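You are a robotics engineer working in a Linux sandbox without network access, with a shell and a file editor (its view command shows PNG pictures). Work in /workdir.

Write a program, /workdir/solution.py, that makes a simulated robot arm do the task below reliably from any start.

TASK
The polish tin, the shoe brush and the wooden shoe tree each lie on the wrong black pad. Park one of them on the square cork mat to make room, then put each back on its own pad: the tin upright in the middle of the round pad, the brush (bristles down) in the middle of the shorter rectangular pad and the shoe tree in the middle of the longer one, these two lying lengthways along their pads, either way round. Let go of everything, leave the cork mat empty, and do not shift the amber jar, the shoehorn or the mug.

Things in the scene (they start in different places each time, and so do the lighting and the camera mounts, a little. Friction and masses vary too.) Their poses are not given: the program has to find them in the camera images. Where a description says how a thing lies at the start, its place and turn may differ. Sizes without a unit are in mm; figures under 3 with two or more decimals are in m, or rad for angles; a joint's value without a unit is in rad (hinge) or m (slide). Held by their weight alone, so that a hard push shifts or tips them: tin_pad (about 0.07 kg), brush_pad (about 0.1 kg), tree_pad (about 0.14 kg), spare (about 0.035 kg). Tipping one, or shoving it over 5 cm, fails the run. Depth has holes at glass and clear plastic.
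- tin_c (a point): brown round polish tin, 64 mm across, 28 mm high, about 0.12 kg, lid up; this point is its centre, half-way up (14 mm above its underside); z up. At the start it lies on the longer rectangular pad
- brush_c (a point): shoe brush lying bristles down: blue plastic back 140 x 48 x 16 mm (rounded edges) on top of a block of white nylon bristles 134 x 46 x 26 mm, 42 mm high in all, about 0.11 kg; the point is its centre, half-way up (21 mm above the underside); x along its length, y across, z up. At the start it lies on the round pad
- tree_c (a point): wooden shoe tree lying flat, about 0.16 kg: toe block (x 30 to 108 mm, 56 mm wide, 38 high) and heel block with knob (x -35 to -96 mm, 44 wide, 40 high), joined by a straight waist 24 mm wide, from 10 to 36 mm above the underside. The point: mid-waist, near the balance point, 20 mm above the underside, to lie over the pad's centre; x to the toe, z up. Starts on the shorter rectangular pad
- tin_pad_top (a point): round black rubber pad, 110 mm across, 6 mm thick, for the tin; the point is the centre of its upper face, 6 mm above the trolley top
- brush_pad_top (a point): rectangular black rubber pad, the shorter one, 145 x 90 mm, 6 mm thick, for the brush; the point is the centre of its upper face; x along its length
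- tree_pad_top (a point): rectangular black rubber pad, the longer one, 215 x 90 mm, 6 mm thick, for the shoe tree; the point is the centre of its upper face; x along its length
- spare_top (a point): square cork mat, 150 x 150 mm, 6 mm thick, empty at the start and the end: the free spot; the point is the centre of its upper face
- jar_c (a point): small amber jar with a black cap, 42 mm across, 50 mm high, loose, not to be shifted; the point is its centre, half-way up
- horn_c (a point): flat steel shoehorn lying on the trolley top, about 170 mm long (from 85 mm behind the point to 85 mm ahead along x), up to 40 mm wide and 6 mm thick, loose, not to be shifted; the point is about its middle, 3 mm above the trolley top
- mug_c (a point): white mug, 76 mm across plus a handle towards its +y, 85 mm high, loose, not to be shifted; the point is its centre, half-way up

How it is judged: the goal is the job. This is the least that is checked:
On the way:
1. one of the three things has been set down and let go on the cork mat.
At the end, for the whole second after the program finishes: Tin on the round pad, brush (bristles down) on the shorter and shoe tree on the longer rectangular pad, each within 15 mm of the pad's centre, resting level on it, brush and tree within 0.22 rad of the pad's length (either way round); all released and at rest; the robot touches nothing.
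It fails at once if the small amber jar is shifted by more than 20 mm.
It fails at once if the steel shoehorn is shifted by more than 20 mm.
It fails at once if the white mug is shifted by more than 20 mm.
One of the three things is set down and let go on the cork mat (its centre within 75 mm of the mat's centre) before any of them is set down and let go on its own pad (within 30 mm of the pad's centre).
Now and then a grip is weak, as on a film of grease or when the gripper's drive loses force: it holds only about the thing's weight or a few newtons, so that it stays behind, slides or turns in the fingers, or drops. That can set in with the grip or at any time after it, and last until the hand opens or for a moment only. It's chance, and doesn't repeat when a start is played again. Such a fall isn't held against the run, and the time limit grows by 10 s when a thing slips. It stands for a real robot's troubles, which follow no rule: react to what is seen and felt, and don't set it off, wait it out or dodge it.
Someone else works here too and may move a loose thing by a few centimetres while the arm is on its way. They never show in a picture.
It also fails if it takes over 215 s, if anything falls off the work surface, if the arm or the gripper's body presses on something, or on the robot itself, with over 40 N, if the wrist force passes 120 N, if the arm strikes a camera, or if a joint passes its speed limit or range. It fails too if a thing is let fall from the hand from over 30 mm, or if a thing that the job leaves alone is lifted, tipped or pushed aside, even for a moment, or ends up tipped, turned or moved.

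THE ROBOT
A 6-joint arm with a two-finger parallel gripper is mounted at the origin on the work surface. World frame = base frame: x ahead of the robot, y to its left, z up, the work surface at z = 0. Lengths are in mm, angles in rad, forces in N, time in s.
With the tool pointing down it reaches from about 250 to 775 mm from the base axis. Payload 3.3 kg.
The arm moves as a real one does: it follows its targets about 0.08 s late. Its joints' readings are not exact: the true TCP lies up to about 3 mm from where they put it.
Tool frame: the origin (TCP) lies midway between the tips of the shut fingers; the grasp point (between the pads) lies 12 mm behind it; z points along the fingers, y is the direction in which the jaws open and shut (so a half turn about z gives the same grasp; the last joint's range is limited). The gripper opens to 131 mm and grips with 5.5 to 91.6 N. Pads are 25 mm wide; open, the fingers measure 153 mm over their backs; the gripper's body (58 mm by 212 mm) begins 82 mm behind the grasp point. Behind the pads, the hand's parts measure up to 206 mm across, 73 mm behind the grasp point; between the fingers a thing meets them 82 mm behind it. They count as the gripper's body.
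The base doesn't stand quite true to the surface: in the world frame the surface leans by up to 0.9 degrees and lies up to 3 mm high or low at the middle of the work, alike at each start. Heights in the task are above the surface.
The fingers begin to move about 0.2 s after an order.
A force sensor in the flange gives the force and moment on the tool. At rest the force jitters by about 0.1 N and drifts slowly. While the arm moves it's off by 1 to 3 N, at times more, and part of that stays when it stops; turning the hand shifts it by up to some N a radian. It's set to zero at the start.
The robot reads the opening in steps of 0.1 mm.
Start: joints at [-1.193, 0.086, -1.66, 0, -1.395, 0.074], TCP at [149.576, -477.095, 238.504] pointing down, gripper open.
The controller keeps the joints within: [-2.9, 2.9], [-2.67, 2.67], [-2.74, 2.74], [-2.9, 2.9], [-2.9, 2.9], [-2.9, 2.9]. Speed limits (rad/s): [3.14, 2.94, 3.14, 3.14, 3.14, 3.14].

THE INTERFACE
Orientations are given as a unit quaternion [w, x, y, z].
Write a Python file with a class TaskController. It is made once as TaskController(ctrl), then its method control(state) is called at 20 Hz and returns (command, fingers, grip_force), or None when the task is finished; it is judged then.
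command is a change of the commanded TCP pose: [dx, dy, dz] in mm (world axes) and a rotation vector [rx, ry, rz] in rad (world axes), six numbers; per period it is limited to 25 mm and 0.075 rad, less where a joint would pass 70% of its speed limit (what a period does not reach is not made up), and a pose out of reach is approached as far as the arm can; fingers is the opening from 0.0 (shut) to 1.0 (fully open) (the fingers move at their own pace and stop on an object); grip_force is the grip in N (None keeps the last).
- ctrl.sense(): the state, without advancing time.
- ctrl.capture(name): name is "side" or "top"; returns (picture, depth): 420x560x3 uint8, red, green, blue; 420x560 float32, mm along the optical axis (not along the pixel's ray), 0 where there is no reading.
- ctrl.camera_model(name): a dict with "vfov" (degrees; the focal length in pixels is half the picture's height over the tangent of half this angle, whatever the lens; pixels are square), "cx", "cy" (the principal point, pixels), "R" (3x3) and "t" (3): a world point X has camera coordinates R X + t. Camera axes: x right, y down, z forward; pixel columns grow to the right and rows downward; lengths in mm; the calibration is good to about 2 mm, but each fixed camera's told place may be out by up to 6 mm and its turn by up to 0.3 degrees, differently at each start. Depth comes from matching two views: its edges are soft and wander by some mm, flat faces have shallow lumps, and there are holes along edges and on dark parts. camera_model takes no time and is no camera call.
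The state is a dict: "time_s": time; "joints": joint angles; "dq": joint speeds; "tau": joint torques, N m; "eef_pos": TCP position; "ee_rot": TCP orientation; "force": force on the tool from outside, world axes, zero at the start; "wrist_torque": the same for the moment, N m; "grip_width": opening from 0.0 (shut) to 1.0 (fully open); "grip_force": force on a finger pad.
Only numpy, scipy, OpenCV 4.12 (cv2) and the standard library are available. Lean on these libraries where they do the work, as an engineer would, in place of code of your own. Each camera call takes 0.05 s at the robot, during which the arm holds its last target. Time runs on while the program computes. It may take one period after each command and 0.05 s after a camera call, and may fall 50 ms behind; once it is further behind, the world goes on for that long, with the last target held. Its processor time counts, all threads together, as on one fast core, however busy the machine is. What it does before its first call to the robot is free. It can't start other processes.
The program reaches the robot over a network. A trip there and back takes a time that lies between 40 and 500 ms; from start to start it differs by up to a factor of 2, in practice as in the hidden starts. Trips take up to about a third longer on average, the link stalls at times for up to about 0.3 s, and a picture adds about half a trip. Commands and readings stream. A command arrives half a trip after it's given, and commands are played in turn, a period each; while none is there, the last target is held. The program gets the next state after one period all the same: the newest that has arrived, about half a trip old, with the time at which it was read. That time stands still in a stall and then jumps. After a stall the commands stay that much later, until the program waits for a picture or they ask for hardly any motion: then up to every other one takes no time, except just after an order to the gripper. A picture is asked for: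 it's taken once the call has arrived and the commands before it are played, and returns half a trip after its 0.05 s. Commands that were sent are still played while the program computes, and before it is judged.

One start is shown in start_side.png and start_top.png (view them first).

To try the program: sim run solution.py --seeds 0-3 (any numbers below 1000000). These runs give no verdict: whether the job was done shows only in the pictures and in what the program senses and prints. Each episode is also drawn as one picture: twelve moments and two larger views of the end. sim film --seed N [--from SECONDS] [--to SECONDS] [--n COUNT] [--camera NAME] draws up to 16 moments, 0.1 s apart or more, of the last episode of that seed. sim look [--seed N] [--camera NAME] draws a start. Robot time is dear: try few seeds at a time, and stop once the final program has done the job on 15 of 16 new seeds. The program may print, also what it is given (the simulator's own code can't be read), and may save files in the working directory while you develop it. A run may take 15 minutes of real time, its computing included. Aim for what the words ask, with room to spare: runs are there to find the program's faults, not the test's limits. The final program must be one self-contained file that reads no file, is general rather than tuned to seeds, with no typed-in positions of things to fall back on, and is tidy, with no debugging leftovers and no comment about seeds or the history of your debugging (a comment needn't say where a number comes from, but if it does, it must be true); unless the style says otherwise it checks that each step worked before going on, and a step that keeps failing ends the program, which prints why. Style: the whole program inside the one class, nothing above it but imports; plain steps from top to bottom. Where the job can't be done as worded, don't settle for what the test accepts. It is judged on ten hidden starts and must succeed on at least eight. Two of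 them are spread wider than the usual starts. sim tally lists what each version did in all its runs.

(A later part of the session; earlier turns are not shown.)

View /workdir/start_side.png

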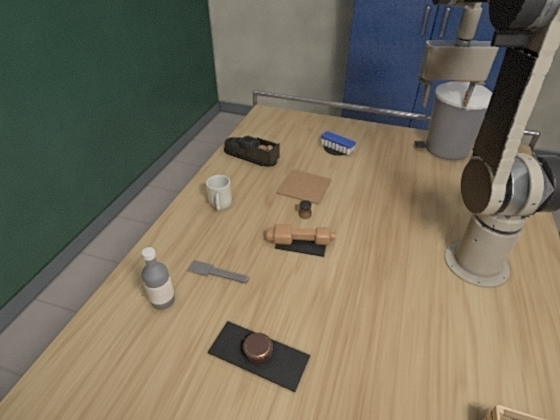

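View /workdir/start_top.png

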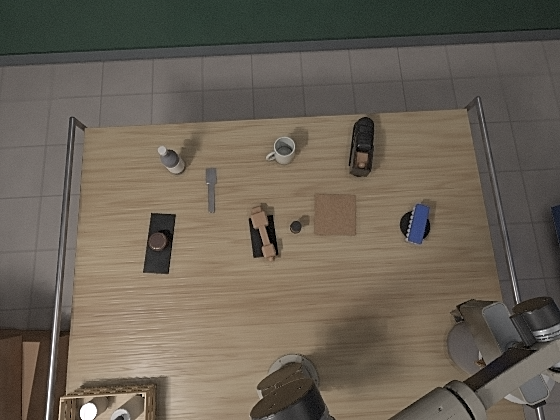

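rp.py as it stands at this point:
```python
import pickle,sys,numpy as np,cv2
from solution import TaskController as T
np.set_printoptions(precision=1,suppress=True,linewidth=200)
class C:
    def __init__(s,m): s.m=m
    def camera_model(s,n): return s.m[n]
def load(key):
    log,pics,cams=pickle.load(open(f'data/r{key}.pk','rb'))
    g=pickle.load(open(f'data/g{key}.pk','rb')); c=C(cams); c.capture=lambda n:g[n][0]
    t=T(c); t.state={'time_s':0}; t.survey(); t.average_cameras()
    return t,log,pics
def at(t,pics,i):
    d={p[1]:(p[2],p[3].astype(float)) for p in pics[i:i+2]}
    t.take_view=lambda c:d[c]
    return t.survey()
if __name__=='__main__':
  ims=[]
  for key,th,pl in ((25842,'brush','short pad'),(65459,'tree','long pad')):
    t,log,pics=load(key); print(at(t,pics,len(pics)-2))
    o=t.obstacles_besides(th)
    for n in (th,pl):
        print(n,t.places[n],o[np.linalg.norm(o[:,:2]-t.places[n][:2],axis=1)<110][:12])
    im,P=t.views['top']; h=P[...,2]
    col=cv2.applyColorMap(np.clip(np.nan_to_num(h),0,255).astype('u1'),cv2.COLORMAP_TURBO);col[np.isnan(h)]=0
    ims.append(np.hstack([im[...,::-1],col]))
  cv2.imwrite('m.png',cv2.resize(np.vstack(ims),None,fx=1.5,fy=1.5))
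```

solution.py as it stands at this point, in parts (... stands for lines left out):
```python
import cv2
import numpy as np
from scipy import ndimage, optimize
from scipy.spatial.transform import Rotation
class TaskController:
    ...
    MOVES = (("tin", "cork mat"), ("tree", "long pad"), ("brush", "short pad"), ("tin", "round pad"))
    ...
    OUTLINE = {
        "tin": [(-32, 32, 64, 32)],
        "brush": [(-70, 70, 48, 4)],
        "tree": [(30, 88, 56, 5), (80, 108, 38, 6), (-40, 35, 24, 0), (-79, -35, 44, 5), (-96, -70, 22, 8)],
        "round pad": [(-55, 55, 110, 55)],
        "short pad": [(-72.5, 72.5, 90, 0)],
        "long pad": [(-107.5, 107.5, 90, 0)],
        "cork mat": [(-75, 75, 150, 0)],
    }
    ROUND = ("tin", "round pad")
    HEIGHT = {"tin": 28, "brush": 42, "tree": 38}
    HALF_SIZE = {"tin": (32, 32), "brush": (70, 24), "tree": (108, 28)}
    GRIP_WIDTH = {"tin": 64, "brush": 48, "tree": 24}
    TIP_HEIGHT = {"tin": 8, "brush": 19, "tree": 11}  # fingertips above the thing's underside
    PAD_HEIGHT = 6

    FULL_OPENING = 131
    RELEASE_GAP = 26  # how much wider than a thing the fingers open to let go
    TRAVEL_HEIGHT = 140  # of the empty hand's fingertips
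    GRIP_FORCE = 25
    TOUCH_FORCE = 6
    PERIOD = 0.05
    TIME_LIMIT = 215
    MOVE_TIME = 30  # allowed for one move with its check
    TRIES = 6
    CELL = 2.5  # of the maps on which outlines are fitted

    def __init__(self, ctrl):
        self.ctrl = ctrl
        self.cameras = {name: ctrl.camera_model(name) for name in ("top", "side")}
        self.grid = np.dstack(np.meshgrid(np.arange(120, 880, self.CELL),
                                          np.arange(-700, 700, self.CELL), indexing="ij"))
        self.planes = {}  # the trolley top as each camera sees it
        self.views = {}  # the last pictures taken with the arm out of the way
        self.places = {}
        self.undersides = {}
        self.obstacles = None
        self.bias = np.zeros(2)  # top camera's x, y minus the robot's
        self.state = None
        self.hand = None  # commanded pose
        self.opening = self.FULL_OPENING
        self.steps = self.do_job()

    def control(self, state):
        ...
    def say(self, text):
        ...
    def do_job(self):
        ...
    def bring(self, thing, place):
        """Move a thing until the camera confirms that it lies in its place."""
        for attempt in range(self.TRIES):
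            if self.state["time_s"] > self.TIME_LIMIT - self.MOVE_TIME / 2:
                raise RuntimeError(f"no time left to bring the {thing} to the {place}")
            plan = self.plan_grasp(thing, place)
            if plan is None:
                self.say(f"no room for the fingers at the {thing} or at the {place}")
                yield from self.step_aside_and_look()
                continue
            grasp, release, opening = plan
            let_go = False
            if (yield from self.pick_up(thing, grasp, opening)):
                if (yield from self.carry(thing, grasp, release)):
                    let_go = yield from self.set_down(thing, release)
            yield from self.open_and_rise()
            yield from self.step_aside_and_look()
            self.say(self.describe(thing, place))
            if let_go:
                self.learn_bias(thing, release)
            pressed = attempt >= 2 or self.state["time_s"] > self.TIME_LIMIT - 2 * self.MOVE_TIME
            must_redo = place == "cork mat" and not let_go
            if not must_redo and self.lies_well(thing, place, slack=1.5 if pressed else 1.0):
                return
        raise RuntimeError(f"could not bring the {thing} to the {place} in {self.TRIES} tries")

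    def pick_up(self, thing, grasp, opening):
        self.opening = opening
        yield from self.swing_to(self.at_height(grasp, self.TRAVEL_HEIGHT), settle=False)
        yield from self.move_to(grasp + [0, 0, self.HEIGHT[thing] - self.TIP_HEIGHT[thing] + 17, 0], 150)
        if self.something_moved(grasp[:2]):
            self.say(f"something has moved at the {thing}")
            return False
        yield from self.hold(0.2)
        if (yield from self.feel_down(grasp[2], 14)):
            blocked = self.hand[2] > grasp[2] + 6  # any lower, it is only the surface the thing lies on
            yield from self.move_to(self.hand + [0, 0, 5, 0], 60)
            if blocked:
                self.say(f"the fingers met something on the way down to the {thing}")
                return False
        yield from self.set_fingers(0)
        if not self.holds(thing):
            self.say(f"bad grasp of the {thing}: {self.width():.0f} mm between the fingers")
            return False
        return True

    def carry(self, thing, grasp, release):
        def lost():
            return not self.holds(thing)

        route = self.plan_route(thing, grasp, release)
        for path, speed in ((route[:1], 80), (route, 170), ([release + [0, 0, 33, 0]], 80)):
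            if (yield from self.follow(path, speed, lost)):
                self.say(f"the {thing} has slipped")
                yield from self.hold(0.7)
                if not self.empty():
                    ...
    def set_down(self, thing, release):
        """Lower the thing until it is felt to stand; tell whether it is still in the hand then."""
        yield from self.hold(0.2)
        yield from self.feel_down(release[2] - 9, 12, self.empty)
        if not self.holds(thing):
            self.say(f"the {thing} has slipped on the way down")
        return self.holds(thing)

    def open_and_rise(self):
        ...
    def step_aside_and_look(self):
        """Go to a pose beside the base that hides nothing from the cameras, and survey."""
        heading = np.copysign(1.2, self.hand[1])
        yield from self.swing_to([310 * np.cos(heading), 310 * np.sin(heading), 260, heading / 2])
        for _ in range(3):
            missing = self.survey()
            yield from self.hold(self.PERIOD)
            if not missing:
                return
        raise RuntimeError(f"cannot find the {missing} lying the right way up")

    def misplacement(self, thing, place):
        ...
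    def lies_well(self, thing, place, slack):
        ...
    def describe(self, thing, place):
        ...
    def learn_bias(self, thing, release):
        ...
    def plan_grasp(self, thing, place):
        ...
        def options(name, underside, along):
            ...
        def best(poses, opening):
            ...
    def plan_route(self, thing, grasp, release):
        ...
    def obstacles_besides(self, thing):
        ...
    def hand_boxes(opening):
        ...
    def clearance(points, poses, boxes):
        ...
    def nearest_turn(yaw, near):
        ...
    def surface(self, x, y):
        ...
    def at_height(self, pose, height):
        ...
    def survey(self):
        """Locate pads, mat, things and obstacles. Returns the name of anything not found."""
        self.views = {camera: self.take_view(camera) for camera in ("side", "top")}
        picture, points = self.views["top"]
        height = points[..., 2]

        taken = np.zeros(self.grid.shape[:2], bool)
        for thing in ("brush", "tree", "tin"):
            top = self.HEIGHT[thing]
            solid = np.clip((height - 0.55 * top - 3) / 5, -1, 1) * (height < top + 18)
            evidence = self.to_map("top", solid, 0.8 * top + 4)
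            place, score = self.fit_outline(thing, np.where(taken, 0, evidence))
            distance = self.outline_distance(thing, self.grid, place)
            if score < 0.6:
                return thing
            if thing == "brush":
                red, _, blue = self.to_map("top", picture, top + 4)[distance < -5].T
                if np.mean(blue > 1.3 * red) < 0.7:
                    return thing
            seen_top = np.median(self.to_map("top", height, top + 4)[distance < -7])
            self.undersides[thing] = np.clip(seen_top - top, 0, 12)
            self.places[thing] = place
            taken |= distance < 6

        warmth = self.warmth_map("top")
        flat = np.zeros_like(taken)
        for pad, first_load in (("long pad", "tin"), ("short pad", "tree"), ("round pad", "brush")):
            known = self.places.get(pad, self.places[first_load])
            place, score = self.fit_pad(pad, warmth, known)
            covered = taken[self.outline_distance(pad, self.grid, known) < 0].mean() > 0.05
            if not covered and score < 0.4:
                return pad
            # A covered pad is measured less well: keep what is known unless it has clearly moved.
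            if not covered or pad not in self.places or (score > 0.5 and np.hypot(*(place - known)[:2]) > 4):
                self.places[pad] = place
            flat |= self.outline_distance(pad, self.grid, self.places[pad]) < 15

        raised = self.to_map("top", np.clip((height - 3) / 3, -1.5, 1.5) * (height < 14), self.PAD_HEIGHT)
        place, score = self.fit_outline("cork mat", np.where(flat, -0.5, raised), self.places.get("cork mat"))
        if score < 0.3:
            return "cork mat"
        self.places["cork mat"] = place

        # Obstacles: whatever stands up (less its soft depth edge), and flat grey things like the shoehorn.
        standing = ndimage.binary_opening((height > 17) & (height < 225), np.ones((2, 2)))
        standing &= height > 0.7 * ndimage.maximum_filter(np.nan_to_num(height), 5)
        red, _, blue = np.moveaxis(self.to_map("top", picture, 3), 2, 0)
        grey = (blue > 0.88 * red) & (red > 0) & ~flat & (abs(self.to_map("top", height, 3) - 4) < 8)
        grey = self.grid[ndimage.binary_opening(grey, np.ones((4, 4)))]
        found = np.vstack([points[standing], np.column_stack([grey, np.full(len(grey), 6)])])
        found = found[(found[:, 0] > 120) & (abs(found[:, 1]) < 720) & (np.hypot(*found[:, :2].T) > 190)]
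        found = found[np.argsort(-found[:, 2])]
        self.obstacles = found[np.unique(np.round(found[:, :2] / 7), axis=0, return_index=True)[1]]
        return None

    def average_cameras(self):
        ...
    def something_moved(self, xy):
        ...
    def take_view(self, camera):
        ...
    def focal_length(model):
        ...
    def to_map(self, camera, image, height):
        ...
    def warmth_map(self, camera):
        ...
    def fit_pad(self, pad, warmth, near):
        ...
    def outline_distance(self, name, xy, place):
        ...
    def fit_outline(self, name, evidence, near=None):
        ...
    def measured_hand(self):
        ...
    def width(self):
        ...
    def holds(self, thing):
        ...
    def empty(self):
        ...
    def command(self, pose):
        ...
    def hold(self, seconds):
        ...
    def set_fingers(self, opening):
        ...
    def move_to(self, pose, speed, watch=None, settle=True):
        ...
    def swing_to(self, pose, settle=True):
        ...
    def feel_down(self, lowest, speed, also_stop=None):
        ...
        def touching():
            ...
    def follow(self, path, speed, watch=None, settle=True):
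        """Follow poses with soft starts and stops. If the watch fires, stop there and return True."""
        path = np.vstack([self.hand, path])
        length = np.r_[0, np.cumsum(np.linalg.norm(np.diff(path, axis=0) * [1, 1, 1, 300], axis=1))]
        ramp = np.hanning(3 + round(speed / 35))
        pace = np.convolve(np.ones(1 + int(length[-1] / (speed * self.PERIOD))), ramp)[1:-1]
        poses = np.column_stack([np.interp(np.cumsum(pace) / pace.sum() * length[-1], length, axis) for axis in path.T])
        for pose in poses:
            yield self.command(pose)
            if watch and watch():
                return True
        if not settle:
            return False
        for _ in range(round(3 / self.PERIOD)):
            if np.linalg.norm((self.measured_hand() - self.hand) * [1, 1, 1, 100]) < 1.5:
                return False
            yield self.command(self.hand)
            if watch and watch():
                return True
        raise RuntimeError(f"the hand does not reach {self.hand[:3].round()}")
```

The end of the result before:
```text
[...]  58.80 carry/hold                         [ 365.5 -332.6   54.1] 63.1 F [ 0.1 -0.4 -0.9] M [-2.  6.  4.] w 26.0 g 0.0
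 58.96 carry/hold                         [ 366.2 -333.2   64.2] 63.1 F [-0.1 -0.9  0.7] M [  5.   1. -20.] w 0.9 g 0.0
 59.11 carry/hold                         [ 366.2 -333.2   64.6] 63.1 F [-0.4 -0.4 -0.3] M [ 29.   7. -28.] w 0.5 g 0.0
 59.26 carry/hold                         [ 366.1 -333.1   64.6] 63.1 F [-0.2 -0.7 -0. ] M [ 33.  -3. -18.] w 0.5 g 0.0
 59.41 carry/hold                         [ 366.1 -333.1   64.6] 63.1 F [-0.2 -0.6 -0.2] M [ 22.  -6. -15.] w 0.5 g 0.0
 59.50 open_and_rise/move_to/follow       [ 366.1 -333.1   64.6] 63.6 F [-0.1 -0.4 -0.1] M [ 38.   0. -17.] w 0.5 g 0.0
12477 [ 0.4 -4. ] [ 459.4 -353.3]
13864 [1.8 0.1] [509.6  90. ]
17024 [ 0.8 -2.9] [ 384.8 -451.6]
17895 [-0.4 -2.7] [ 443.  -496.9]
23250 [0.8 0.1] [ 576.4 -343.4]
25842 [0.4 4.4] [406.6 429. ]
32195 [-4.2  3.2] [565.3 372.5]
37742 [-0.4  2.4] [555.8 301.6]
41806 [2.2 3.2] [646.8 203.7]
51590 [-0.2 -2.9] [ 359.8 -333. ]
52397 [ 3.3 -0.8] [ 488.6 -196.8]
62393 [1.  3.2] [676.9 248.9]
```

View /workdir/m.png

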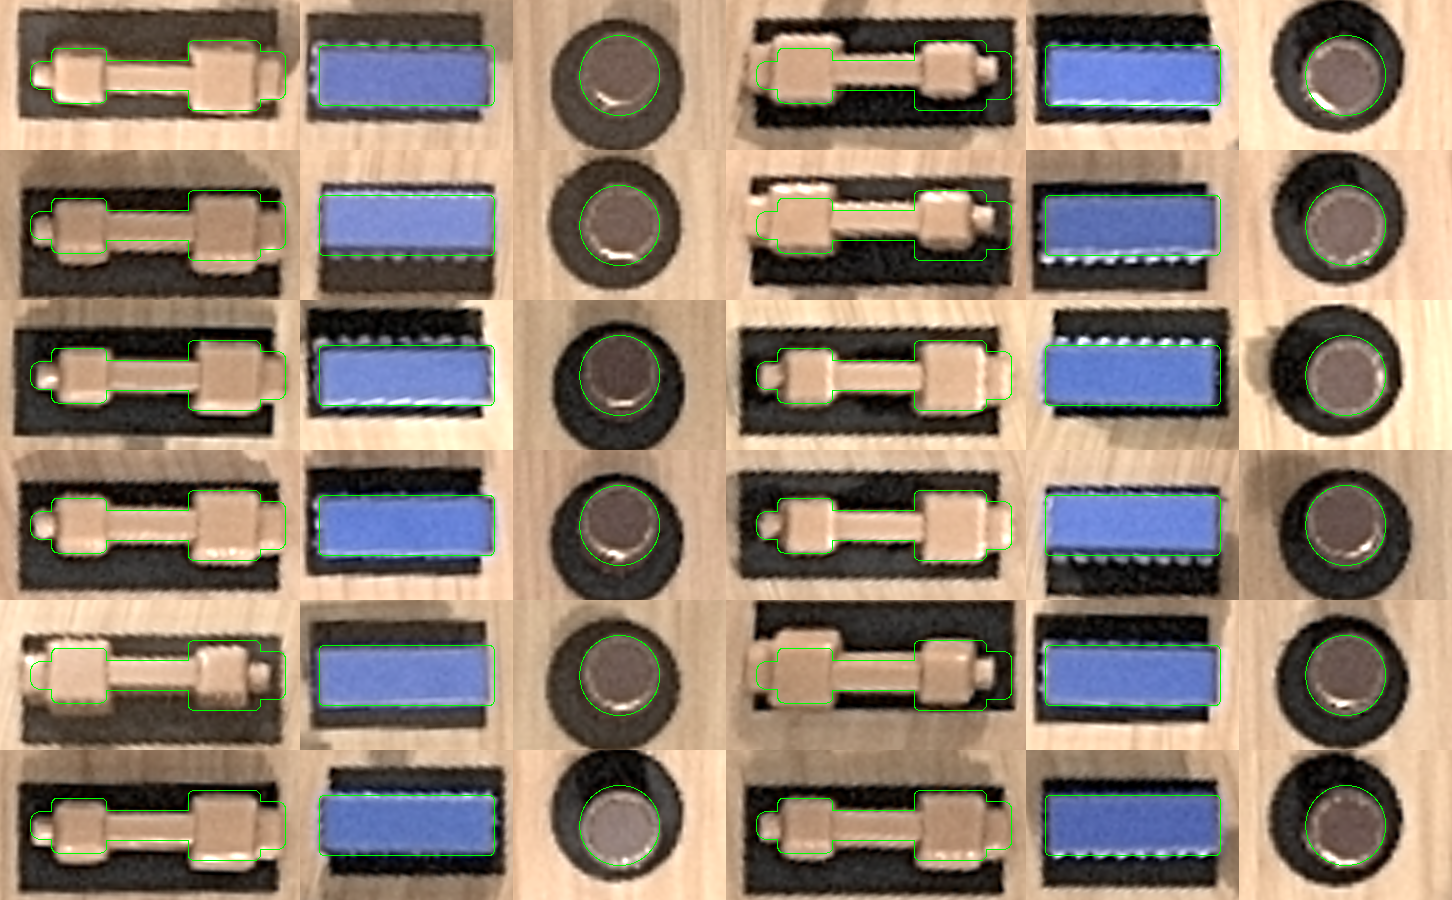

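```bash
cd /workdir; python3 - <<'E'
s=open('solution.py').read()
def R(a,b):
    global s
    assert s.count(a)==1,a
    s=s.replace(a,b)
R('solid, 0.8 * top + 4)','solid, top + 2)')
R('np.mean(blue > 1.3 * red) < 0.7','np.mean(blue > 1.2 * red) < 0.7')
R('''        if not self.holds(thing):
            self.say(f"bad grasp of the {thing}: {self.width():.0f} mm between the fingers")
''','''        if not self.holds(thing) or self.state["grip_force"] < self.GRIP_FORCE / 2:
            self.say(f"bad grasp of the {thing}: {self.width():.0f} mm wide, {self.state['grip_force']:.0f} N")
''')
R('''        heading = np.copysign(1.2, self.hand[1])
        yield from self.swing_to([310 * np.cos(heading), 310 * np.sin(heading), 260, heading / 2])
        for _ in range(3):
            missing''','''        nearest = np.copysign(1.2, self.hand[1])
        for heading in (nearest, nearest, -nearest):
            yield from self.swing_to([310 * np.cos(heading), 310 * np.sin(heading), 260, heading / 2])
            missing''')
R('''        for _ in range(round(3 / self.PERIOD)):
            if np.linalg.norm((self.measured_hand() - self.hand) * [1, 1, 1, 100]) < 1.5:
''','''        for tolerance in np.geomspace(1.3, 6, round(3 / self.PERIOD)):  # friction can hold the arm a little short
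            if np.linalg.norm((self.measured_hand() - self.hand) * [1, 1, 1, 100]) < tolerance:
''')
R('''    TIME_LIMIT = 215
    MOVE_TIME = 30  # allowed for one move with its check
''','''    MOVE_TIME = 25  # of one move with its check
''')
R('''        self.state = None
''','''        self.time_limit = 215
        self.state = None
''')
R('self.TIME_LIMIT - self.MOVE_TIME / 2','self.time_limit - self.MOVE_TIME')
R('self.TIME_LIMIT - 2 * self.MOVE_TIME','self.time_limit - 2 * self.MOVE_TIME')
R('''                self.say(f"the {thing} has slipped")
''','''                self.say(f"the {thing} has slipped")
                self.time_limit += 10
''')
open('solution.py','w').write(s)
E
cat > inj1.py <<'E'

_B2=TaskController
class TaskController(_B2):
    done=()
    def carry(s,thing,grasp,release):
        g=super().carry(thing,grasp,release)
        if thing in s.done: return (yield from g)
        s.done+=(thing,); k=None
        while True:
            try: c=next(g)
            except StopIteration as e: return e.value
            d=np.hypot(*(s.hand-grasp)[:2])/np.hypot(*(release-grasp)[:2])
            if k is None and d>0.3: k=0
            if k is not None:
                k+=1
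                if k<=5: c=(c[0],(s.GRIP_WIDTH[thing]+3)/131,c[2])
            yield c
E
cat > inj2.py <<'E'

_B2=TaskController
class TaskController(_B2):
    done=()
    def bring(s,thing,place):
        if thing not in s.done:
            s.done+=(thing,)
            g,r,o=s.plan_grasp(thing,place)
            yield from s.pick_up(thing,g,o)
            r=g+{'tin':[0,18,0,0],'tree':[-18,0,0,0],'brush':[18,0,0,0]}[thing]
            yield from s.move_to(g+[0,0,12,0],80); yield from s.move_to(r+[0,0,12,0],80)
            yield from s.set_down(thing,r); yield from s.open_and_rise()
        yield from super().bring(thing,place)
E
cat solution.py devtail.py inj1.py > dev1.py; cat solution.py devtail.py inj2.py > dev2.py;  sim run dev1.py --seeds 2,7 2>&1;  sim run dev2.py --seeds 4 2>&1
```

```text
seed 2: ran (150.52 s, 2.8 s of it while the program computed)
  peaks (forces smoothed over 0.04 s; joint_speed as a share of its limit): {'wrist_N': 49.11, 'joint_speed': 0.31}; upsets: ['spare was moved 19 mm at 33.0 s']
  printed:
    key 62393
          survey None bias [0. 0.] {}
    [ 15.4 s] the tin has slipped
          survey None bias [-1.2 -4.5] {'tin': [-183.1, 101.0, 0.0]}
    [ 20.3 s] tin 549.6 mm, 0.00 rad off the cork mat
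          down dz 0.8 w 62.2
          survey None bias [-1.2 -4.5] {'tin': [133.6, 539.0, 0.0], 'cork mat': [17.2, -7.9, -0.0]}
    [ 43.6 s] tin 25.2 mm, 0.00 rad off the cork mat
    [ 54.4 s] the tree has slipped
          survey None bias [-1.2  0.2] {'tree': [0.1, 3.0, 0.0]}
    [ 60.0 s] tree 226.4 mm, 0.11 rad off the long pad
          down dz 0.6 w 23.9
          survey None bias [-1.2  0.2] {'tree': [6.9, -224.5, 0.1]}
    [ 81.9 s] tree 1.9 mm, 0.04 rad off the long pad
    [ 95.3 s] the brush has slipped
          survey None bias [-1.4  1.5] {'brush': [-137.1, -26.9, 0.1]}
    [100.5 s] brush 344.5 mm, 0.00 rad off the short pad
          down dz 0.8 w 47.8
          survey None bias [-1.4  1.5] {'brush': [-98.8, -329.6, 0.0]}
    [124.5 s] brush 2.8 mm, 0.01 rad off the short pad
          down dz 1.0 w 62.3
          survey None bias [-1.1  0.6] {'tin': [278.6, -74.4, 0.0]}
    [148.8 s] tin 2.4 mm, 0.00 rad off the round pad
    [148.8 s] done: tree 2.3 mm, 0.03 rad off the long pad; brush 2.3 mm, 0.00 rad off the short pad; tin 2.4 mm, 0.00 rad off the round pad
seed 7: stopped at 136.57 s: the program stopped with an error, or used up its computing time (136.57 s, 2.92 s of it while the program computed)
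  peaks (forces smoothed over 0.04 s; joint_speed as a share of its limit): {'wrist_N': 44.17, 'joint_speed': 0.33}
  printed:
    Traceback (most recent call last):
      File "/workdir/dev1.py", line 548, in control
        if r is None or len(s.log)%400==0: pickle.dump((s.log,s.pics,s.cameras),open(f'/workdir/data/r{s.key}.pk','wb'))
                                           ~~~~~~~~~~~^^^^^^^^^^^^^^^^^^^^^^^^^^^^^^^^^^^^^^^^^^^^^^^^^^^^^^^^^^^^^^^^^^
    OSError: [Errno 27] File too large
    key 32195
          survey None bias [0. 0.] {}
    [ 13.7 s] the tin has slipped
          survey None bias [-1.2 -4.6] {'tin': [0.5, -120.8, 0.0]}
    [ 18.7 s] tin 120.1 mm, 0.00 rad off the cork mat
          down dz 0.9 w 62.4
          survey None bias [-1.2 -4.6] {'tin': [-15.3, -116.6, -0.0]}
    [ 38.4 s] tin 2.9 mm, 0.00 rad off the cork mat
    [ 48.3 s] bad grasp of the tree: 24 mm wide, 5 N
          survey None bias [-1.2 -2.9] {}
    [ 53.4 s] tree 321.4 mm, 0.78 rad off the long pad
    [ 64.4 s] the tree has slipped
          survey None bias [-1.2 -2.9] {'tree': [-99.1, -97.9, -0.2]}
    [ 68.9 s] tree 257.2 mm, 0.57 rad off the long pad
          down dz -1.2 w 23.9
          survey None bias [-1.2 -2.9] {'tree': [131.8, -219.0, 5.7]}
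    [ 90.9 s] tree 3.4 mm, 0.00 rad off the long pad
    [103.0 s] the brush has slipped
          survey None bias [-0.6 -0.7] {'brush': [-54.9, -56.6, -2.9]}
    [107.9 s] brush 92.6 mm, 0.35 rad off the short pad
          down dz 2.2 w 47.9
          survey None bias [-0.6 -0.7] {'brush': [-41.0, -81.1, 0.4]}
    [127.7 s] brush 1.8 mm, 0.00 rad off the short pad
seed 2 drawn, picture: /workdir/pics/film_32_2.png
seed 7 drawn, picture: /workdir/pics/film_32_7.png
2 run
seed 4: stopped at 169.57 s: the program stopped with an error, or used up its computing time (169.57 s, 2.12 s of it while the program computed)
  peaks (forces smoothed over 0.04 s; joint_speed as a share of its limit): {'wrist_N': 51.48, 'joint_speed': 0.29}
  printed:
    Traceback (most recent call last):
      File "/workdir/dev2.py", line 548, in control
        if r is None or len(s.log)%400==0: pickle.dump((s.log,s.pics,s.cameras),open(f'/workdir/data/r{s.key}.pk','wb'))
                                           ~~~~~~~~~~~^^^^^^^^^^^^^^^^^^^^^^^^^^^^^^^^^^^^^^^^^^^^^^^^^^^^^^^^^^^^^^^^^^
    OSError: [Errno 27] File too large
    key 25842
          survey None bias [0. 0.] {}
          down dz -0.0 w 62.3
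          down dz 1.8 w 62.3
          survey None bias [-3.4 -1.8] {'tin': [250.7, 450.0, -0.0]}
    [ 40.8 s] tin 2.5 mm, 0.00 rad off the cork mat
          down dz 0.2 w 23.9
          down dz -1.7 w 23.8
          survey None bias [-3.4 -0.4] {'tree': [-168.8, -177.1, -5.9]}
    [ 78.5 s] tree 17.8 mm, 0.00 rad off the long pad
          down dz 3.3 w 23.9
          survey None bias [-3.4  0.8] {'tree': [17.2, -1.1, 0.0]}
    [ 98.2 s] tree 1.1 mm, 0.02 rad off the long pad
          down dz -0.0 w 47.8
    [116.0 s] something has moved at the brush
          survey None bias [-3.4  1.5] {'brush': [18.2, 0.3, 0.0]}
    [121.0 s] brush 565.7 mm, 0.06 rad off the short pad
          down dz 0.6 w 47.8
          survey None bias [-3.4  1.5] {'brush': [97.2, -557.7, 0.1]}
    [145.6 s] brush 0.4 mm, 0.00 rad off the short pad
          down dz -0.7 w 62.3
          survey None bias [-3.5  1.2] {'tin': [-207.7, 284.1, -0.0]}
    [169.4 s] tin 2.2 mm, 0.00 rad off the round pad
    [169.4 s] done: tree 1.5 mm, 0.02 rad off the long pad; brush 0.7 mm, 0.01 rad off the short pad; tin 2.2 mm, 0.00 rad off the round pad
seed 4 drawn, picture: /workdir/pics/film_33_4.png
1 run
```

```bash
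cd /workdir; cat > rp4.py <<'E'
from rp import *
from scipy import ndimage
import glob
for fn in sorted(glob.glob('data/r*.pk')):
    try: log,pics,_=pickle.load(open(fn,'rb'))
    except Exception: continue
    out=[]
    for i in range(0,len(pics)-3,4):
        tt=pics[i+2][0]; xy=[l[1][:2] for l in log if l[0]['time_s']<=tt][-1]
        for j in (0,1):
            b=pics[i+j][3].astype(float); n=pics[i+2+j][3][...,2].astype(float)
            near=np.linalg.norm(b[...,:2]-xy,axis=2)<170
            m=near&(b[...,2]>22)&(b[...,2]<100)&(n<13)
            out.append((int(ndimage.binary_opening(m,np.ones((2,2))).sum()),int(m.sum())))
    print(fn,out)
E
python3 rp4.py
```

```bash
cd /workdir; sed -n 1,400p solution.py
```

```text
data/r12477.pk [(0, 0), (0, 0), (0, 0), (0, 1), (0, 0), (0, 0), (0, 1), (0, 0)]
data/r13864.pk [(0, 0), (0, 0), (0, 0), (0, 0), (0, 2), (0, 0), (0, 2), (0, 1), (0, 1), (0, 0)]
data/r17024.pk [(0, 0), (0, 3), (0, 1), (0, 0), (0, 0), (0, 1), (0, 0), (0, 0)]
data/r17895.pk [(0, 0), (0, 0), (0, 0), (0, 0), (0, 3), (0, 0), (0, 0), (0, 0)]
data/r23250.pk [(0, 0), (0, 0), (0, 1), (0, 2), (0, 0), (0, 0), (0, 0), (0, 2)]
data/r37742.pk [(0, 1), (0, 0), (0, 8), (0, 0), (0, 0), (0, 1), (0, 0), (0, 0)]
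data/r41806.pk [(0, 0), (0, 0), (0, 1), (0, 0), (0, 0), (0, 1), (0, 0), (0, 0)]
data/r51590.pk [(0, 0), (0, 1), (0, 5), (0, 2), (0, 0), (0, 0), (0, 1), (0, 0), (0, 0), (0, 0)]
data/r52397.pk [(0, 0), (0, 0), (0, 1), (0, 0), (0, 1), (0, 0), (0, 0), (0, 0)]
data/r62393.pk [(0, 3), (0, 0), (0, 0), (0, 4), (0, 1), (0, 0), (0, 1), (0, 0), (0, 1), (0, 0), (0, 0), (0, 0), (0, 1), (0, 0)]
data/r65459.pk [(0, 0), (0, 0), (0, 0), (0, 0), (0, 0), (0, 0), (0, 0), (0, 0)]
data/r6810.pk [(0, 0), (0, 0), (0, 2), (0, 0), (0, 10), (0, 0), (0, 0), (0, 0)]
```

```text
import cv2
import numpy as np
from scipy import ndimage, optimize
from scipy.spatial.transform import Rotation


class TaskController:
    """Parks the tin on the cork mat, then puts shoe tree, brush and tin on their own pads.

    Every move is: look, grasp, carry, set down, look again, and repeat if it did not work.
    Places are (x, y, yaw) as the top camera sees them; hand poses are (x, y, z, yaw) in the
    robot's frame, with the jaws across the yaw. Lengths are in mm, heights above the trolley top.
    """

    MOVES = (("tin", "cork mat"), ("tree", "long pad"), ("brush", "short pad"), ("tin", "round pad"))

    # Outlines from above, as rounded boxes: (x from, x to, width, corner radius).
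    OUTLINE = {
        "tin": [(-32, 32, 64, 32)],
        "brush": [(-70, 70, 48, 4)],
        "tree": [(30, 88, 56, 5), (80, 108, 38, 6), (-40, 35, 24, 0), (-79, -35, 44, 5), (-96, -70, 22, 8)],
        "round pad": [(-55, 55, 110, 55)],
        "short pad": [(-72.5, 72.5, 90, 0)],
        "long pad": [(-107.5, 107.5, 90, 0)],
        "cork mat": [(-75, 75, 150, 0)],
    }
    ROUND = ("tin", "round pad")
    HEIGHT = {"tin": 28, "brush": 42, "tree": 38}
    HALF_SIZE = {"tin": (32, 32), "brush": (70, 24), "tree": (108, 28)}
    GRIP_WIDTH = {"tin": 64, "brush": 48, "tree": 24}
    TIP_HEIGHT = {"tin": 8, "brush": 19, "tree": 11}  # fingertips above the thing's underside
    PAD_HEIGHT = 6

    FULL_OPENING = 131
    RELEASE_GAP = 26  # how much wider than a thing the fingers open to let go
    TRAVEL_HEIGHT = 140  # of the empty hand's fingertips
    GRIP_FORCE = 25
    TOUCH_FORCE = 6
    PERIOD = 0.05
    MOVE_TIME = 25  # of one move with its check
    TRIES = 6
    CELL = 2.5  # of the maps on which outlines are fitted

    def __init__(self, ctrl):
        self.ctrl = ctrl
        self.cameras = {name: ctrl.camera_model(name) for name in ("top", "side")}
        self.grid = np.dstack(np.meshgrid(np.arange(120, 880, self.CELL),
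                                          np.arange(-700, 700, self.CELL), indexing="ij"))
        self.planes = {}  # the trolley top as each camera sees it
        self.views = {}  # the last pictures taken with the arm out of the way
        self.places = {}
        self.undersides = {}
        self.obstacles = None
        self.bias = np.zeros(2)  # top camera's x, y minus the robot's
        self.time_limit = 215
        self.state = None
        self.hand = None  # commanded pose
        self.opening = self.FULL_OPENING
        self.steps = self.do_job()

    def control(self, state):
        self.state = state
        try:
            return next(self.steps, None)
        except RuntimeError as reason:
            self.say(f"giving up: {reason}")
            return None

    def say(self, text):
        print(f"[{self.state['time_s']:5.1f} s] {text}")

    # ------------------------------------------------------------------ the job

    def do_job(self):
        self.hand = self.measured_hand()
        yield from self.step_aside_and_look()
        self.average_cameras()
        for thing, place in self.MOVES:
            yield from self.bring(thing, place)
        for _ in range(self.TRIES):
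            astray = [move for move in self.MOVES[1:] if not self.lies_well(*move, slack=1.5)]
            if not astray:
                self.say("done: " + "; ".join(self.describe(*move) for move in self.MOVES[1:]))
                return
            yield from self.bring(*astray[0])
        raise RuntimeError("the things do not stay on their pads")

    def bring(self, thing, place):
        """Move a thing until the camera confirms that it lies in its place."""
        for attempt in range(self.TRIES):
            if self.state["time_s"] > self.time_limit - self.MOVE_TIME:
                raise RuntimeError(f"no time left to bring the {thing} to the {place}")
            plan = self.plan_grasp(thing, place)
            if plan is None:
                self.say(f"no room for the fingers at the {thing} or at the {place}")
                yield from self.step_aside_and_look()
                continue
            grasp, release, opening = plan
            let_go = False
            if (yield from self.pick_up(thing, grasp, opening)):
                if (yield from self.carry(thing, grasp, release)):
                    let_go = yield from self.set_down(thing, release)
            yield from self.open_and_rise()
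            yield from self.step_aside_and_look()
            self.say(self.describe(thing, place))
            if let_go:
                self.learn_bias(thing, release)
            pressed = attempt >= 2 or self.state["time_s"] > self.time_limit - 2 * self.MOVE_TIME
            must_redo = place == "cork mat" and not let_go
            if not must_redo and self.lies_well(thing, place, slack=1.5 if pressed else 1.0):
                return
        raise RuntimeError(f"could not bring the {thing} to the {place} in {self.TRIES} tries")

    def pick_up(self, thing, grasp, opening):
        self.opening = opening
        yield from self.swing_to(self.at_height(grasp, self.TRAVEL_HEIGHT), settle=False)
        yield from self.move_to(grasp + [0, 0, self.HEIGHT[thing] - self.TIP_HEIGHT[thing] + 17, 0], 150)
        if self.something_moved(grasp[:2]):
            self.say(f"something has moved at the {thing}")
            return False
        yield from self.hold(0.2)
        if (yield from self.feel_down(grasp[2], 14)):
            blocked = self.hand[2] > grasp[2] + 6  # any lower, it is only the surface the thing lies on
            yield from self.move_to(self.hand + [0, 0, 5, 0], 60)
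            if blocked:
                self.say(f"the fingers met something on the way down to the {thing}")
                return False
        yield from self.set_fingers(0)
        if not self.holds(thing) or self.state["grip_force"] < self.GRIP_FORCE / 2:
            self.say(f"bad grasp of the {thing}: {self.width():.0f} mm wide, {self.state['grip_force']:.0f} N")
            return False
        return True

    def carry(self, thing, grasp, release):
        def lost():
            return not self.holds(thing)

        route = self.plan_route(thing, grasp, release)
        for path, speed in ((route[:1], 80), (route, 170), ([release + [0, 0, 33, 0]], 80)):
            if (yield from self.follow(path, speed, lost)):
                self.say(f"the {thing} has slipped")
                self.time_limit += 10
                yield from self.hold(0.7)
                if not self.empty():
                    yield from self.feel_down(self.at_height(self.hand, self.TIP_HEIGHT[thing])[2], 14, self.empty)
                return False
        return True

    def set_down(self, thing, release):
        """Lower the thing until it is felt to stand; tell whether it is still in the hand then."""
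        yield from self.hold(0.2)
        yield from self.feel_down(release[2] - 9, 12, self.empty)
        if not self.holds(thing):
            self.say(f"the {thing} has slipped on the way down")
        return self.holds(thing)

    def open_and_rise(self):
        if self.opening == 0 and not self.empty():
            yield from self.set_fingers(self.width() + self.RELEASE_GAP)
        yield from self.move_to(self.at_height(self.hand, self.TRAVEL_HEIGHT), 180, settle=False)

    def step_aside_and_look(self):
        """Go to a pose beside the base that hides nothing from the cameras, and survey."""
        nearest = np.copysign(1.2, self.hand[1])
        for heading in (nearest, nearest, -nearest):
            yield from self.swing_to([310 * np.cos(heading), 310 * np.sin(heading), 260, heading / 2])
            missing = self.survey()
            yield from self.hold(self.PERIOD)
            if not missing:
                return
        raise RuntimeError(f"cannot find the {missing} lying the right way up")

    def misplacement(self, thing, place):
        offset = self.places[thing] - self.places[place]
        turn = 0.0 if thing in self.ROUND else abs(self.nearest_turn(offset[2], 0))
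        return np.hypot(*offset[:2]), turn

    def lies_well(self, thing, place, slack):
        distance, turn = self.misplacement(thing, place)
        if place == "cork mat":
            return distance < 42
        return distance < slack * 7 and turn < slack * 0.1

    def describe(self, thing, place):
        distance, turn = self.misplacement(thing, place)
        return f"{thing} {distance:.1f} mm, {turn:.2f} rad off the {place}"

    def learn_bias(self, thing, release):
        """The jaws centre a thing, so its offset across them is the camera's error."""
        across = np.array([-np.sin(release[3]), np.cos(release[3])])
        error = self.places[thing][:2] - self.bias - release[:2]
        if abs(error @ across) < 14:
            self.bias += 0.7 * (error @ across) * across

    # ------------------------------------------------------------------ planning

    def plan_grasp(self, thing, place):
        """Choose the grasp pose, release pose and opening that keep best clear of the neighbours."""
        others = self.obstacles_besides(thing)
        width = self.GRIP_WIDTH[thing]

        def options(name, underside, along):
            x, y, yaw = self.places[name] - [*self.bias, 0]
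            yaws = np.arange(12) * np.pi / 12 if thing in self.ROUND else np.array([yaw])
            yaws = self.nearest_turn(yaws, np.arctan2(y, x) / 2)
            z = self.surface(x, y) + underside + self.TIP_HEIGHT[thing]
            return np.column_stack([x + along * np.cos(yaws), y + along * np.sin(yaws), np.full(len(yaws), z), yaws])

        def best(poses, opening):
            room = self.clearance(others, poses, self.hand_boxes(opening))
            merit = np.minimum(room, 20) - 3 * abs(poses[:, 3])
            index = np.argmax(merit)
            return merit[index], room[index], poses[index]

        plans = []
        for along in (0, -20, 20, -40, 40) if thing == "brush" else (0,):
            _, release_room, release = best(options(place, self.PAD_HEIGHT, along), width + self.RELEASE_GAP)
            for gap in (30, 24, 18, 13, 9):
                merit, room, grasp = best(options(thing, self.undersides[thing], along), width + 2 * gap)
                if min(room, release_room) > 2:
                    merit += min(gap, room) + 0.3 * gap + min(release_room, 15) - 0.3 * abs(along)
                    plans.append((merit, grasp, release, width + 2 * gap))
        return max(plans, key=lambda plan: plan[0])[1:] if plans else None

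    def plan_route(self, thing, grasp, release):
        """A curve that goes round the other things, as low as they allow, so that a fall is harmless."""
        others = self.obstacles_besides(thing)
        tip = self.TIP_HEIGHT[thing]
        half_length, half_width = self.HALF_SIZE[thing]
        half_length += np.hypot(*(self.places[thing][:2] - self.bias - grasp[:2]))
        boxes = self.hand_boxes(self.GRIP_WIDTH[thing]) + [(half_length, half_width, -tip)]

        s = np.linspace(0, 1, 33)[:, None]
        pulls = [(0, 0)] + [(r * np.cos(a), r * np.sin(a)) for r in (170, 380) for a in np.radians([90, 140, 180, 220, 270])]
        straight = grasp + (release - grasp) * s * s * (3 - 2 * s)
        routes = np.array([straight + 3 * s * (1 - s) * ((1 - s) * [*first, 0, 0] + s * [*second, 0, 0])
                           for first in pulls for second in pulls])
        radius = np.linalg.norm(routes[..., :2], axis=2)
        routes = routes[(radius.min(1) >= min(300, radius[0, [0, -1]].min()) - 1)
                        & (radius.max(1) <= max(700, radius[0, [0, -1]].max()) + 1)]
        if not len(routes):
            raise RuntimeError(f"no route within reach for the {thing}")
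        on_surface = self.at_height(routes[:, 1:].reshape(-1, 4), tip)
        room = self.clearance(others, on_surface, boxes).reshape(len(routes), -1)
        steps = np.linalg.norm(np.diff(routes[..., :2], axis=1), axis=2)
        route = routes[np.argmin((steps * (1 + 25 * np.clip(1 - room / 70, 0, 1) ** 2)).sum(1))]

        heights = np.full(len(route), 220.0)
        for underside, margin in ((105, 18), (70, 18), (40, 40)):
            heights[self.clearance(others, self.at_height(route, underside + tip), boxes) > margin] = underside
        return self.at_height(route, ndimage.uniform_filter1d(ndimage.maximum_filter1d(heights, 7), 5) + tip)

    def obstacles_besides(self, thing):
        """Obstacle points in the robot's frame, without those of the thing itself."""
        points = self.obstacles[self.outline_distance(thing, self.obstacles[:, :2], self.places[thing]) > 13]
        xy = points[:, :2] - self.bias
        return np.column_stack([xy, points[:, 2] + self.surface(*xy.T)])

    @staticmethod
    def hand_boxes(opening):
        """Fingers and body: (half length, half width, underside above the fingertips)."""
        return [(13, opening / 2 + 11, 0), (29, 106, 85)]

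    @staticmethod
    def clearance(points, poses, boxes):
        """For each pose, the level distance from the boxes to the nearest point high enough to matter."""
        points, poses = points.astype(np.float32), poses.astype(np.float32)
        dx, dy, dz = (points[:, i] - poses[:, i, None] for i in range(3))
        cos, sin = np.cos(poses[:, 3:]), np.sin(poses[:, 3:])
        along, across = abs(dx * cos + dy * sin), abs(dy * cos - dx * sin)
        room = np.full(len(poses), np.inf)
        for half_length, half_width, underside in boxes:
            squared = np.maximum(along - float(half_length), 0) ** 2 + np.maximum(across - float(half_width), 0) ** 2
            room = np.minimum(room, np.sqrt(squared.min(1, where=dz > underside - 10, initial=np.inf)))
        return room

    @staticmethod
    def nearest_turn(yaw, near):
        return (yaw - near + np.pi / 2) % np.pi - np.pi / 2 + near

    def surface(self, x, y):
        if not self.planes:
            return 0.0
        slope_x, slope_y, level = np.mean(list(self.planes.values()), axis=0)
        return slope_x * x + slope_y * y + level

    def at_height(self, pose, height):
        pose = np.array(pose, float)
        pose[..., 2] = self.surface(pose[..., 0], pose[..., 1]) + height
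        return pose

    # ------------------------------------------------------------------ seeing

    def survey(self):
        """Locate pads, mat, things and obstacles. Returns the name of anything not found."""
        self.views = {camera: self.take_view(camera) for camera in ("side", "top")}
        picture, points = self.views["top"]
        height = points[..., 2]

        taken = np.zeros(self.grid.shape[:2], bool)
        for thing in ("brush", "tree", "tin"):
            top = self.HEIGHT[thing]
            solid = np.clip((height - 0.55 * top - 3) / 5, -1, 1) * (height < top + 18)
            evidence = self.to_map("top", solid, top + 2)
            place, score = self.fit_outline(thing, np.where(taken, 0, evidence))
            distance = self.outline_distance(thing, self.grid, place)
            if score < 0.6:
                return thing
            if thing == "brush":
                red, _, blue = self.to_map("top", picture, top + 4)[distance < -5].T
                if np.mean(blue > 1.2 * red) < 0.7:
                    return thing
            seen_top = np.median(self.to_map("top", height, top + 4)[distance < -7])
            self.undersides[thing] = np.clip(seen_top - top, 0, 12)
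            self.places[thing] = place
            taken |= distance < 6

        warmth = self.warmth_map("top")
        flat = np.zeros_like(taken)
        for pad, first_load in (("long pad", "tin"), ("short pad", "tree"), ("round pad", "brush")):
            known = self.places.get(pad, self.places[first_load])
            place, score = self.fit_pad(pad, warmth, known)
            covered = taken[self.outline_distance(pad, self.grid, known) < 0].mean() > 0.05
            if not covered and score < 0.4:
                return pad
            # A covered pad is measured less well: keep what is known unless it has clearly moved.
            if not covered or pad not in self.places or (score > 0.5 and np.hypot(*(place - known)[:2]) > 4):
                self.places[pad] = place
            flat |= self.outline_distance(pad, self.grid, self.places[pad]) < 15

        raised = self.to_map("top", np.clip((height - 3) / 3, -1.5, 1.5) * (height < 14), self.PAD_HEIGHT)
        place, score = self.fit_outline("cork mat", np.where(flat, -0.5, raised), self.places.get("cork mat"))
        if score < 0.3:
            return "cork mat"
        self.places["cork mat"] = place

        # Obstacles: whatever stands up (less its soft depth edge), and flat grey things like the shoehorn.
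        standing = ndimage.binary_opening((height > 17) & (height < 225), np.ones((2, 2)))
        standing &= height > 0.7 * ndimage.maximum_filter(np.nan_to_num(height), 5)
        red, _, blue = np.moveaxis(self.to_map("top", picture, 3), 2, 0)
        grey = (blue > 0.88 * red) & (red > 0) & ~flat & (abs(self.to_map("top", height, 3) - 4) < 8)
        grey = self.grid[ndimage.binary_opening(grey, np.ones((4, 4)))]
        found = np.vstack([points[standing], np.column_stack([grey, np.full(len(grey), 6)])])
        found = found[(found[:, 0] > 120) & (abs(found[:, 1]) < 720) & (np.hypot(*found[:, :2].T) > 190)]
        found = found[np.argsort(-found[:, 2])]
        self.obstacles = found[np.unique(np.round(found[:, :2] / 7), axis=0, return_index=True)[1]]
        return None

    def average_cameras(self):
        """First guess of the bias: the truth lies about midway between the two cameras."""
        from_top = self.places["long pad"]
        from_side, score = self.fit_pad("long pad", self.warmth_map("side"), from_top)
        if score > 0.5:
            self.bias = np.clip((from_top - from_side)[:2] / 2, -8, 8)

    def something_moved(self, xy):
        """Has anything near xy left the spot it had in the survey? (The arm can only hide spots.)"""
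        for camera, (_, before) in self.views.items():
            now = self.take_view(camera)[1][..., 2]
            was = ndimage.minimum_filter(np.nan_to_num(before[..., 2], nan=-1e3), 3)
            now = ndimage.maximum_filter(np.nan_to_num(now, nan=1e3), 3)
            near = np.linalg.norm(before[..., :2] - xy, axis=2) < 170
            if np.count_nonzero(near & (was > 22) & (was < 100) & (now < 13)) > 6:
                return True
        return False

    def take_view(self, camera):
        """The picture, and for each pixel x, y and the height above the trolley top (NaN in holes)."""
        picture, depth = self.ctrl.capture(camera)
        model = self.cameras[camera]
        rows, columns = np.indices(depth.shape)
        focal = self.focal_length(model)
        rays = np.dstack([(columns - model["cx"]) / focal, (rows - model["cy"]) / focal, np.ones(depth.shape)])
        points = (rays * np.where(depth > 0, depth, np.nan)[..., None] - model["t"]) @ model["R"]
        if camera not in self.planes:
            x, y, z = points[::2, ::2].reshape(-1, 3).T
            usable = (x > 200) & (x < 800) & (abs(y) < 550)
            terms, z = np.column_stack([x, y, np.ones(len(x))])[usable], z[usable]
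            plane = np.zeros(3)
            for band in (25, 10, 5, 4, 4):
                inliers = abs(terms @ plane - z) < band
                plane = np.linalg.lstsq(terms[inliers], z[inliers], rcond=None)[0]
            self.planes[camera] = plane
        points[..., 2] -= points[..., :2] @ self.planes[camera][:2] + self.planes[camera][2]
        return picture, points

    @staticmethod
    def focal_length(model):
        return 210 / np.tan(np.radians(model["vfov"]) / 2)

    def to_map(self, camera, image, height):
        """Resample an image onto the grid, lying at the given height."""
        model, plane = self.cameras[camera], self.planes[camera]
        seen = np.dstack([self.grid, self.grid @ plane[:2] + plane[2] + height]) @ model["R"].T + model["t"]
        pixels = seen[..., :2] / seen[..., 2:] * self.focal_length(model) + [model["cx"], model["cy"]]
        return cv2.remap(np.nan_to_num(image).astype(np.float32), pixels.astype(np.float32), None, cv2.INTER_LINEAR)

    def warmth_map(self, camera):
        """How brown each spot is: about 1 on wood, half of that in shadow, less on rubber; NaN if hidden."""
        picture, points = self.views[camera]
```

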